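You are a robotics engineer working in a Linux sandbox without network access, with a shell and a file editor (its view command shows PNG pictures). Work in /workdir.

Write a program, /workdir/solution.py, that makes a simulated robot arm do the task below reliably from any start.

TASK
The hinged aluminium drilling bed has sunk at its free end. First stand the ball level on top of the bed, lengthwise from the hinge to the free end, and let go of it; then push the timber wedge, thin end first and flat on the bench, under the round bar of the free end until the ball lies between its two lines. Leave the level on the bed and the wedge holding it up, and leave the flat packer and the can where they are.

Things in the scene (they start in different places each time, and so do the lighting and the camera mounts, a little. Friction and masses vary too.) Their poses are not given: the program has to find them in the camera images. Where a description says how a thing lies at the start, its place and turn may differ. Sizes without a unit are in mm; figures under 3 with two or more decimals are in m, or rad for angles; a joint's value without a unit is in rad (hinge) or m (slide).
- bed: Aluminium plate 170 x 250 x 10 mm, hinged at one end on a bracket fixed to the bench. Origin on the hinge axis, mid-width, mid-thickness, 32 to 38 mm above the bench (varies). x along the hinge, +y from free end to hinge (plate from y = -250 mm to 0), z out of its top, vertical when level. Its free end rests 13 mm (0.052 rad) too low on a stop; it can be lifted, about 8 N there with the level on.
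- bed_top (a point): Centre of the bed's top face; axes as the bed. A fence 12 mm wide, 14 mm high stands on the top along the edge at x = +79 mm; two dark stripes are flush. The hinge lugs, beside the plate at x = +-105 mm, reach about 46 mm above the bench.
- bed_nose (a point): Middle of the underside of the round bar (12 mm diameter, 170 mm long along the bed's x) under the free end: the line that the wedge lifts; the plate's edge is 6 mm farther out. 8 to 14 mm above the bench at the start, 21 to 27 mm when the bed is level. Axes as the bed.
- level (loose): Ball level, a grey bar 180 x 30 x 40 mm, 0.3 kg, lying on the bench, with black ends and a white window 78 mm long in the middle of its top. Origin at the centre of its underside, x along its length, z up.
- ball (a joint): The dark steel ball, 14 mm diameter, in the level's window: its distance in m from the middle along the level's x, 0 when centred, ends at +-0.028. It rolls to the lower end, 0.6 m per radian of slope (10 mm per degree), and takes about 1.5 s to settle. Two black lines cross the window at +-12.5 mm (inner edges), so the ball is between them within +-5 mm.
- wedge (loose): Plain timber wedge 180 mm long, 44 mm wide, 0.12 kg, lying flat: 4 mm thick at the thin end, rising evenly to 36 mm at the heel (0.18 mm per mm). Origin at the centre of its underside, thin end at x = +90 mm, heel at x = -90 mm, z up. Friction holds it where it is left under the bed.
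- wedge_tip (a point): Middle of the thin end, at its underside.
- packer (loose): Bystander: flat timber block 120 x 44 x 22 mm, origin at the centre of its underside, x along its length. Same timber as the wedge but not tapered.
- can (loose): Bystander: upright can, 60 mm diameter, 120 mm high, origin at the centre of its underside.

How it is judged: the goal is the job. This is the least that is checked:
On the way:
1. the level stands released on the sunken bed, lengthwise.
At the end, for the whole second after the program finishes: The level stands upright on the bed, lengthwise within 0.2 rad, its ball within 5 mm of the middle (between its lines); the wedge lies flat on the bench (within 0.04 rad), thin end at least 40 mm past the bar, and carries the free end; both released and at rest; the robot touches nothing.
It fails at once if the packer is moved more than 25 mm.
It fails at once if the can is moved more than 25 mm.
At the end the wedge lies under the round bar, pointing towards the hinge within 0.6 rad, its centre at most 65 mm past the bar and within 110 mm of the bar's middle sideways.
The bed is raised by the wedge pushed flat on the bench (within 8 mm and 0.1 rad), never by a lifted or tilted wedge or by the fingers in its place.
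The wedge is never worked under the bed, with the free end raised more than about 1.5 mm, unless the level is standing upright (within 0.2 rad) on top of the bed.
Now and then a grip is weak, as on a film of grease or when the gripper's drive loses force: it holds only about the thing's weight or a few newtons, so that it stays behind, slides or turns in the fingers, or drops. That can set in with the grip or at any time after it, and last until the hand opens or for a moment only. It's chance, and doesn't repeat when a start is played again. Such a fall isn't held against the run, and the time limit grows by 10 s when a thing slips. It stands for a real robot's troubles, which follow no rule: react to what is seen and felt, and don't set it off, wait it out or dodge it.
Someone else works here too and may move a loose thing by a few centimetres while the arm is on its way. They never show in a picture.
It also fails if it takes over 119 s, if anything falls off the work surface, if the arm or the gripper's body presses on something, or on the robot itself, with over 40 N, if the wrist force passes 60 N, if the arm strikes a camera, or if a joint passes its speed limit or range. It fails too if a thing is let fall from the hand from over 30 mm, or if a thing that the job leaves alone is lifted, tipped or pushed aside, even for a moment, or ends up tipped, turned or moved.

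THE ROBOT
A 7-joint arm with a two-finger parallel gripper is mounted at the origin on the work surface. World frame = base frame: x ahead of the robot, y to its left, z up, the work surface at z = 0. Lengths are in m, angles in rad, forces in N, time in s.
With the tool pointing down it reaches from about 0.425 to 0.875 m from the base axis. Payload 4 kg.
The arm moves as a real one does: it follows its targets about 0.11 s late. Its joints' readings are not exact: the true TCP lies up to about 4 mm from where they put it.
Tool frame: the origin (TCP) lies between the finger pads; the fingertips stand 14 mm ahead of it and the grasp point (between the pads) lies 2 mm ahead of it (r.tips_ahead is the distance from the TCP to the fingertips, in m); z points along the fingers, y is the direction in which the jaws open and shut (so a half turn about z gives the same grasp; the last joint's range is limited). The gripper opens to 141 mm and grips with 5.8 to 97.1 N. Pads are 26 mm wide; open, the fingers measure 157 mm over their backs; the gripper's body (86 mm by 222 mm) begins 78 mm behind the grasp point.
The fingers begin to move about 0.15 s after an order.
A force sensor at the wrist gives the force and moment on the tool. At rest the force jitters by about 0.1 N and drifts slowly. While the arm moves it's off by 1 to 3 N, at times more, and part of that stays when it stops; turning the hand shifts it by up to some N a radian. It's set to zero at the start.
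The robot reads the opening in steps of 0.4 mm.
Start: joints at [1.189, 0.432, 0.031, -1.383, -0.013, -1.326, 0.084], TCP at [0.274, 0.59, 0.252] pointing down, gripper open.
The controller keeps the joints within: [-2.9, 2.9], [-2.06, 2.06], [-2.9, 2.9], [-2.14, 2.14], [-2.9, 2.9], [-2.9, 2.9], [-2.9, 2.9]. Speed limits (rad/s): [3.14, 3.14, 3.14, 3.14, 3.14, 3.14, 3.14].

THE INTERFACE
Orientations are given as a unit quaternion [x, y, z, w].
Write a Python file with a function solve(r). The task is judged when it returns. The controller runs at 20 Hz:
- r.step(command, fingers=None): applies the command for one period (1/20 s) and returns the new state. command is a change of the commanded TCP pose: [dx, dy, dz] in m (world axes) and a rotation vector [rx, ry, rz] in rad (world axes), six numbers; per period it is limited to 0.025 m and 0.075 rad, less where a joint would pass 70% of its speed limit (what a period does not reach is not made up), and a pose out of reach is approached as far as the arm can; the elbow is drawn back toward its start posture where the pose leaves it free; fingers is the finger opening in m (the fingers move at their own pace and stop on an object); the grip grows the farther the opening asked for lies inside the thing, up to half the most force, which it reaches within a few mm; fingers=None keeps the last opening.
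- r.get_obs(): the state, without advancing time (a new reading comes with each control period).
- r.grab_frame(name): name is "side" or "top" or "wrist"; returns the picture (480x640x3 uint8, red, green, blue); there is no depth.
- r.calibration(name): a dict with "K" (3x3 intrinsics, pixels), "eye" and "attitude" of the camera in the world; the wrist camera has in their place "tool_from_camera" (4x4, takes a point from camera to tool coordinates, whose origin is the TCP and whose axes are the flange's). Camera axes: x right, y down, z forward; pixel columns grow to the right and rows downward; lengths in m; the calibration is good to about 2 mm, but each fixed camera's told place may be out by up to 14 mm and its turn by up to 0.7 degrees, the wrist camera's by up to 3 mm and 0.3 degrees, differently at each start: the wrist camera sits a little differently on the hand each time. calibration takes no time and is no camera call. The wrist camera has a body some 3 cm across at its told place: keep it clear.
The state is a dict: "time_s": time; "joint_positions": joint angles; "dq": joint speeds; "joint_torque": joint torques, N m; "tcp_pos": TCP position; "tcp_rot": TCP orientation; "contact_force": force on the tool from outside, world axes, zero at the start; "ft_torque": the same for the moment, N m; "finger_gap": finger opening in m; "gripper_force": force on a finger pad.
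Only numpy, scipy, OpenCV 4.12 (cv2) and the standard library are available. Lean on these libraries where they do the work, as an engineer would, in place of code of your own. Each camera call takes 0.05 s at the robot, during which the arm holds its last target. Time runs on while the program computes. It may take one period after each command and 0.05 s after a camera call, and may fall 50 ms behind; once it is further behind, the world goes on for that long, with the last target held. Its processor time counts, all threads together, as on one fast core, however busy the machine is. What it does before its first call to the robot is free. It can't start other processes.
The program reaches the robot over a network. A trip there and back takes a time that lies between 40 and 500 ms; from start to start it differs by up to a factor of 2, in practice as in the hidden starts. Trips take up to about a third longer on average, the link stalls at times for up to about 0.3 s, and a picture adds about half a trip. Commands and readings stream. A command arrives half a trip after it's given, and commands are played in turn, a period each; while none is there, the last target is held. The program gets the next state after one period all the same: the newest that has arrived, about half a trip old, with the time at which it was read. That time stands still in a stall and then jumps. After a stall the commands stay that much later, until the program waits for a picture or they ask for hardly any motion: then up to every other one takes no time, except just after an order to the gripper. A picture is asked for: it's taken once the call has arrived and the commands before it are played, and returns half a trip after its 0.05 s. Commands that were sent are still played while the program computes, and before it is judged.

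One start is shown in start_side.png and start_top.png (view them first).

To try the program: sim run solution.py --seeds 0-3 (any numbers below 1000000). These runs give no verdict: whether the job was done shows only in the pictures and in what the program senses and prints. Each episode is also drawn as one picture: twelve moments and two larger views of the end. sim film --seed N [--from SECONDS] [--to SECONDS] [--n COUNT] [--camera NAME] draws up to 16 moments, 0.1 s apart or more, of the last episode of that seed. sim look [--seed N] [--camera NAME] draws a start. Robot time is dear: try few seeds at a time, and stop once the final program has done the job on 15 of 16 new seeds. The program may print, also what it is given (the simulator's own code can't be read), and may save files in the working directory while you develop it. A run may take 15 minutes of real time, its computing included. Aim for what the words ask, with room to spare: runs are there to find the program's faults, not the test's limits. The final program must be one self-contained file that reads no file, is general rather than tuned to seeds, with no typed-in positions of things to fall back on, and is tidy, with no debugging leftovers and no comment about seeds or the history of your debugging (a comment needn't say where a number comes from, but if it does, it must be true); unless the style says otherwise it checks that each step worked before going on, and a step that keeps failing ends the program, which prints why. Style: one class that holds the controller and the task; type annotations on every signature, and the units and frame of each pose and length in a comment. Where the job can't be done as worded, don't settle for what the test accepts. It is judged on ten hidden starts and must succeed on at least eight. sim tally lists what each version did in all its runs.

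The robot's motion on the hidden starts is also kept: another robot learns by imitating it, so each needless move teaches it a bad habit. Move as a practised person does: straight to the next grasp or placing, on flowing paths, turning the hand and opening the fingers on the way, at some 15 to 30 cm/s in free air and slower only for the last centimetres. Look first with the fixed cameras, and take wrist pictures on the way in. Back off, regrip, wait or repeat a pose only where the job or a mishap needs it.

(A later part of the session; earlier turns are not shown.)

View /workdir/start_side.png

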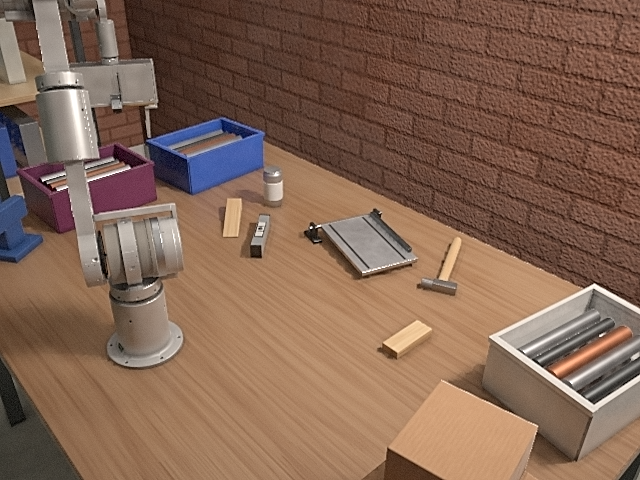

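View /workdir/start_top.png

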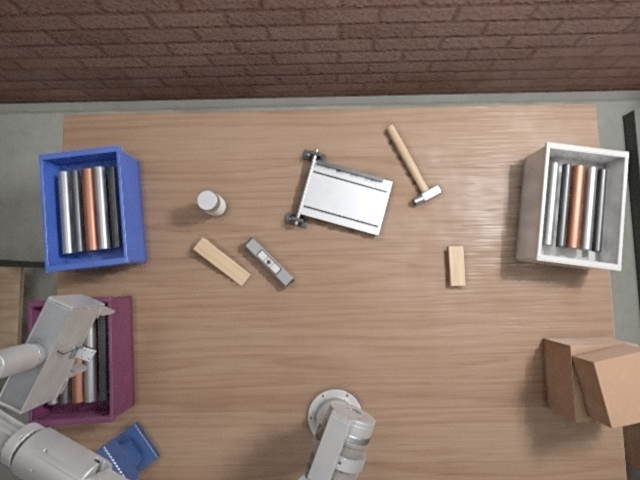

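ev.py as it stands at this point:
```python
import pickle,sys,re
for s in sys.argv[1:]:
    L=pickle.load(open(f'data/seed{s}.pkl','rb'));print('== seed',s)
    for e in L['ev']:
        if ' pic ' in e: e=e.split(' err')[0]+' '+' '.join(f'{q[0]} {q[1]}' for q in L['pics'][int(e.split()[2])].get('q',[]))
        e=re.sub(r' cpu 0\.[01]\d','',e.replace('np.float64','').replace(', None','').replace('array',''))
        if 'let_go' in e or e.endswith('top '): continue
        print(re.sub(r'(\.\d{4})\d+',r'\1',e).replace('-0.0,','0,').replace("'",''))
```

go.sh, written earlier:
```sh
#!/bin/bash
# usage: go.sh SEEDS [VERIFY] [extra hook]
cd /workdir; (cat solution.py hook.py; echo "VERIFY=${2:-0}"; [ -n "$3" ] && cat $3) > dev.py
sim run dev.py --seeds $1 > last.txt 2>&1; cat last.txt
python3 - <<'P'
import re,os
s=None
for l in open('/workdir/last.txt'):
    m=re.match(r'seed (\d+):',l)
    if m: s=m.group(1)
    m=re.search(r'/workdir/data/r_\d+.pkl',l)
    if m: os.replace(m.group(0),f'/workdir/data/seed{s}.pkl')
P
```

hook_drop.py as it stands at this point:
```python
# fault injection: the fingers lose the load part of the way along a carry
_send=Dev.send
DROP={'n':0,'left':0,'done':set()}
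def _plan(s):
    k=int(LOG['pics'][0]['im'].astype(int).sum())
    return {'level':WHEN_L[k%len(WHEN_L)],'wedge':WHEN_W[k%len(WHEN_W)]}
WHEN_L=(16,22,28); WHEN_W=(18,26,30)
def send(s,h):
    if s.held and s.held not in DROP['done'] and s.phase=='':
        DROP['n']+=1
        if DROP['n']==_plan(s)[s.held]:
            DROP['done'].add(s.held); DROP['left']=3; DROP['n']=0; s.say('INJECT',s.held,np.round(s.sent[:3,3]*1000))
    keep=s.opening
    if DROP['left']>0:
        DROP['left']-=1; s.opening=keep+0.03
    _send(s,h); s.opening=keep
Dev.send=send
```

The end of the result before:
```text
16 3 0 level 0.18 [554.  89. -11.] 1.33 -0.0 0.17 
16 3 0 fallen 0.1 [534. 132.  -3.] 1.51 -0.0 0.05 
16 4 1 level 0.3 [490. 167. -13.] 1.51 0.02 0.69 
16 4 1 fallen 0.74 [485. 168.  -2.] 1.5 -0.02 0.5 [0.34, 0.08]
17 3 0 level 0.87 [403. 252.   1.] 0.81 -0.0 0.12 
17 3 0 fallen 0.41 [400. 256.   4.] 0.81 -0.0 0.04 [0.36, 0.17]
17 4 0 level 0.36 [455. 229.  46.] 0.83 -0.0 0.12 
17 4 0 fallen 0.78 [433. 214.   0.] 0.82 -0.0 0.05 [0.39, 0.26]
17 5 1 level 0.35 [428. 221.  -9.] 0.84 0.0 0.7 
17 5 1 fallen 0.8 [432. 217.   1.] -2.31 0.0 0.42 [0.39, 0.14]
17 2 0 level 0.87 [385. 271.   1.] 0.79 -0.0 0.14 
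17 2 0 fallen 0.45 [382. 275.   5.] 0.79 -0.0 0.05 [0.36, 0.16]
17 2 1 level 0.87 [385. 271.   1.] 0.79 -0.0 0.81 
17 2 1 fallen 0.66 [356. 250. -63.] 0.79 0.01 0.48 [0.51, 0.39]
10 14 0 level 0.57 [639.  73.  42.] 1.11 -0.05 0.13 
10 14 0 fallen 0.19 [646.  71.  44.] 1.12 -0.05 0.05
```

```bash
cd /workdir && sed -i "s/^_wrap('sight',.*/_wrap('sight',lambda s,a,o:(a[1],o,_f(s.poses[a[1]]),'moved',_moved(s,a[1]),'werr',round(float(s.wrist_error[2])*1000,1),LOG['pics'][-1]['fits'].append((a[1],s.poses[a[1]]))))\n_wrap('plan_stand',lambda s,a,o:np.round(o[:3],2).tolist())/" hook.py && sed -i "s/if s.held and s.held not in DROP\['done'\]/if s.held in ('level','wedge') and s.held not in DROP['done']/" hook_drop.py && ./go.sh 16-17 0 hook_drop.py; python3 ev.py 16 17
```

```text
seed 16: stopped at 27.24 s: the force at the wrist passed 60 N (27.24 s, 1.02 s of it while the program computed)
  peaks (forces smoothed over 0.04 s; joint_speed as a share of its limit): {'wrist_N': 60.14, 'joint_speed': 0.55}; upsets: ['level was moved 20 mm at 2.5 s']
  printed:
    7.5 s, place_level: the level slipped out of the fingers
    10.7 s, place_level: the level has rolled over
    26.6 s, upend_level: the fallen did not come down on its support
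    /workdir/data/r_926261.pkl
seed 17: ran (46.83 s, 1.27 s of it while the program computed)
  peaks (forces smoothed over 0.04 s; joint_speed as a share of its limit): {'wrist_N': 17.71, 'joint_speed': 0.38}
  printed:
    7.5 s, place_level: the level slipped out of the fingers
    25.0 s, wedge_bed: the grip on the wedge went weak
    25.3 s, free_hand: the wedge slipped out of the fingers
    29.3 s, wedge_bed: the fingers got no firm hold of the wedge
    Done after 45.4 s: the ball lies between its lines.
    /workdir/data/r_544079.pkl
seed 16 drawn, picture: /workdir/pics/film_39_16.png
seed 17 drawn, picture: /workdir/pics/film_39_17.png
2 run
== seed 16
  0.64 pic 1 side bed 0.87 level 0.8 can 0.73 wedge 0.76 packer 0.69 wedge 0.76 wedge 0.78 wedge 0.7 wedge 0.38 flange 0.82
  0.64 shift_scene [11.4 10.  -0. ]
  0.64 survey {bed: [604.6, -67.8, 0.0, 69.3, -0.0], level: [471.9, 223.4, 0.0, 97.2, -0.0], can: [610.1, 324.4, 0.0, -0.1, -0.0], wedge: [480.4, 433.2, 0.0, 161.6, -0.0], packer: [431.8, -415.2, 0.0, -12.4, -0.0]} cpu 2.24
  0.64 plan_grasp (level, [0.0, 0.0, 26.0, 0, -0.0], 0.1)
  0.64 route (46, zmax, (0.252), room, 0.066)
  3.85 pic 2 wrist level 0.84
  3.85 sight (level, True, [488.9, 217.6, 0.0, 97.2, 0.0], moved, [-7.9, -16.2, 0.0, 0, -0.0], werr, -0.1) cpu 0.36
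  3.85 shift_scene [ 0. -0.  0.]
  3.85 plan_grasp (level, [0.0, 0.0, 26.0, 0.0, -0.0], 0.1)
  3.85 route (23, zmax, (0.101), room, 0.03)
  5.80 grasp (0.0296, 48.5)
  5.80 route (42, zmax, (0.107), room, 0.022)
  6.53 INJECT level [502. 200. 105.]
  7.52 plan_grasp (level, [60.0, 0.0, 26.0, 0.0, -0.0], 0.1)
  7.52 route (21, zmax, (0.101), room, 0.034)
  9.16 pic 3 wrist level 0.22 fallen 0.11
  9.16 sight (level, False, [561.8, 104.2, 0.0, 85.1, 0.0], moved, [0.0, 0.0, 0.0, 0.0, -0.0], werr, -0.1) cpu 0.33
  9.16 route (20, zmax, (0.226), room, 0.05)
 10.68 pic 4 wrist level 0.28 level 0.31 level 0.25 fallen 0.67 fallen 0.66 fallen 0.73
 10.68 route (38, zmax, (0.226), room, 0.079)
 13.35 pic 5 wrist level 0.27 fallen 0.72 ball 0.15
 13.35 sight (fallen, True, [485.4, 174.5, 0.0, 85.6, 0.0], moved, [5.5, -0.1, 0.0, 0.5, -0.0], werr, -0.1)
 13.35 plan_stand [[0, 0.87, 0.5, 0.43], [0, -0.5, 0.87, 0.17], [1.0, 0.0, 0.0, 0.09]]
 13.35 plan_grasp (fallen, [-20.0, 0.0, 25.6, 180.0, -34.4], 0.11) cpu 0.23
 13.35 route (48, zmax, (0.142), room, 0.022)
 16.58 grasp (0.0396, 46.3) cpu 0.41
 16.58 route (81, zmax, (0.208), room, 0.005) cpu 0.42
 27.09 touch_down (z-goal, 48.8, (0.015,), ([-1.1,  6.3, 26.6]), bedz, (0.0))
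== seed 17
  0.59 pic 1 side bed 0.85 level 0.77 can 0.76 wedge 0.69 packer 0.72 wedge 0.69 wedge 0.63 wedge 0.6 wedge 0.41 flange 0.77
  0.59 shift_scene [ 15.8 -10.8  -0. ]
  0.59 survey {bed: [650.6, -41.2, 0.0, 69.6, -0.0], level: [387.3, 267.4, 0.0, 45.3, -0.0], can: [568.3, 389.6, 0.0, -0.1, -0.0], wedge: [398.0, 431.1, 0.0, 39.7, -0.0], packer: [418.5, -374.0, 0.0, 179.3, -0.0]} cpu 2.24
  0.59 plan_grasp (level, [0, 0.0, 26.0, 0.0, -0.0], 0.1)
  0.59 route (40, zmax, (0.252), room, 0.066)
  3.50 pic 2 wrist level 0.88
  3.50 sight (level, True, [384.9, 270.4, 0.0, 45.4, 0.0], moved, [0.4, 3.8, 0.0, 0.1, -0.0], werr, -1.2) cpu 0.42
  3.50 shift_scene [-2.4  3.   0. ]
  3.50 plan_grasp (level, [0.0, 0, 26.0, 0.0, -0.0], 0.1)
  3.50 route (23, zmax, (0.101), room, 0.035)
  5.41 grasp (0.0296, 48.5)
  5.41 route (47, zmax, (0.104), room, 0.016)
  6.45 INJECT level [495. 142.  79.]
  7.46 plan_grasp (level, [40.0, 0.0, 26.0, 0, -0.0], 0.05) cpu 0.41
  7.46 route (19, zmax, (0.102), room, 0.045)
  8.92 pic 3 wrist level 0.28 fallen 0.38
  8.92 sight (level, False, [569.1, 57.7, 0.0, 62.7, 0.0], moved, [0.0, 0.0, 0.0, 0, -0.0], werr, -1.2) cpu 0.23
  8.92 route (20, zmax, (0.226), room, 0.046)
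 10.43 pic 4 wrist level 0.83 level 0.86 level 0.85 fallen 0.59 fallen 0.56 fallen 0.55
 10.43 sight (level, True, [530.9, 106.4, 0.0, 59.2, 0.0], moved, [25.8, 56.3, 0.0, -3.5, -0.0], werr, -3.6) cpu 1.21
 10.43 plan_grasp (level, [-40.0, 0.0, 26.0, 0.0, -0.0], 0.1)
 10.43 route (39, zmax, (0.226), room, 0.021)
 13.36 grasp (0.0296, 48.5)
 13.36 route (33, zmax, (0.105), room, 0.013) cpu 0.20
 15.51 pic 5 wrist level 0.67 bed 0.94
 15.51 sight_load ([41.5, 0.0, -26.4, 0.0, -0.1], [38.1, 0.0, -27.5, 0.0, -0.1], 0.003)
 15.51 shift_scene [ 1.9 -0.7 -0. ]
 17.18 touch_down (z-goal, -0.5, (0.003,), ([-1. ,  0.2,  8.8]), bedz, (-0.1))
 17.64 plan_lane [-229.0, 0.0, 0.1, 0, -0.0]
 17.64 plan_grasp (wedge, [-71.0, 0, 22.9, 0.0, -8.6], 0.114)
 17.64 route (56, zmax, (0.107), room, 0.009)
 20.90 pic 6 wrist wedge 0.65 wedge 0.44
 20.90 sight (wedge, True, [396.5, 431.2, 0.0, 39.1, 0.0], moved, [-2.2, -1.0, 0.0, -0.6, -0.0], werr, -3.6)
 21.24 pic 7 top ball 0.72
 21.24 read_level (-28.25)
 21.24 plan_grasp (wedge, [-71.0, 0.0, 22.9, 0, -8.6], 0.114)
 21.24 route (21, zmax, (0.1), room, 0.035)
 23.01 grasp (0.0438, 48.6)
 23.01 route (78, zmax, (0.107), room, 0.014) cpu 0.59
 24.32 INJECT wedge [394. 199.  86.]
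 25.27 plan_lane [-229.0, 0.0, 0.1, 0, -0.0]
 25.27 plan_grasp (wedge, [-71.0, 0.0, 22.0, 0, -0.0], 0.114) cpu 0.22
 25.27 route (13, zmax, (0.097), room, 0.038)
 26.35 pic 8 wrist wedge 0.61 wedge 0.53
 26.35 sight (wedge, True, [456.6, 194.1, 0.0, -122.3, 0.0], moved, [31.4, 43.4, 0.0, -173.6, -0.0], werr, -3.6)
 26.35 plan_grasp (wedge, [-71.0, 0.0, 22.9, 180.0, 8.6], 0.114)
 26.35 route (38, zmax, (0.097), room, 0.035)
 29.29 plan_lane [-229.0, 0.0, 0.1, 0, -0.0]
 29.29 plan_grasp (wedge, [-71.0, 0.0, 22.9, 180.0, 8.6], 0.114)
 29.29 route (19, zmax, (0.104), room, 0.013)
 30.90 pic 9 wrist wedge 0.47 wedge 0.74
 30.90 sight (wedge, True, [464.1, 197.4, 0.0, 56.5, 0.0], moved, [-6.8, 4.6, 0.0, 178.8, -0.0], werr, -3.6)
 30.90 plan_grasp (wedge, [-71.0, 0.0, 22.9, 0.0, -8.6], 0.114) cpu 0.21
 30.90 route (31, zmax, (0.104), room, 0.035)
 33.27 grasp (0.0438, 48.6) cpu 0.41
 33.27 route (53, zmax, (0.077), room, 0.012) cpu 0.37
 36.33 pic 10 wrist wedge 0.74
 36.33 sight_load ([67.7, 0.0, -33.6, 0.0, 8.5], [67.7, 0.0, -33.6, 0.0, 8.5], 0.002)
 37.67 touch_down (z-goal, -0.1, (0.002,), ([-0.5, -0.1,  9.9]), bedz, (-0.1))
 40.77 slide (107.3, depth, 78.6, ([-2.9, -7.4, 10.9]))
 41.23 pic 11 top ball 0.79
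 41.23 read_level (-15.5)
 42.99 slide (35.4, depth, 113.8, ([-2.5, -7.4, 10.8]))
 43.42 pic 12 top ball 0.7
 43.42 read_level (0.0)
 45.38 pic 13 top ball 0.7
 45.38 read_level (-0.75)
```

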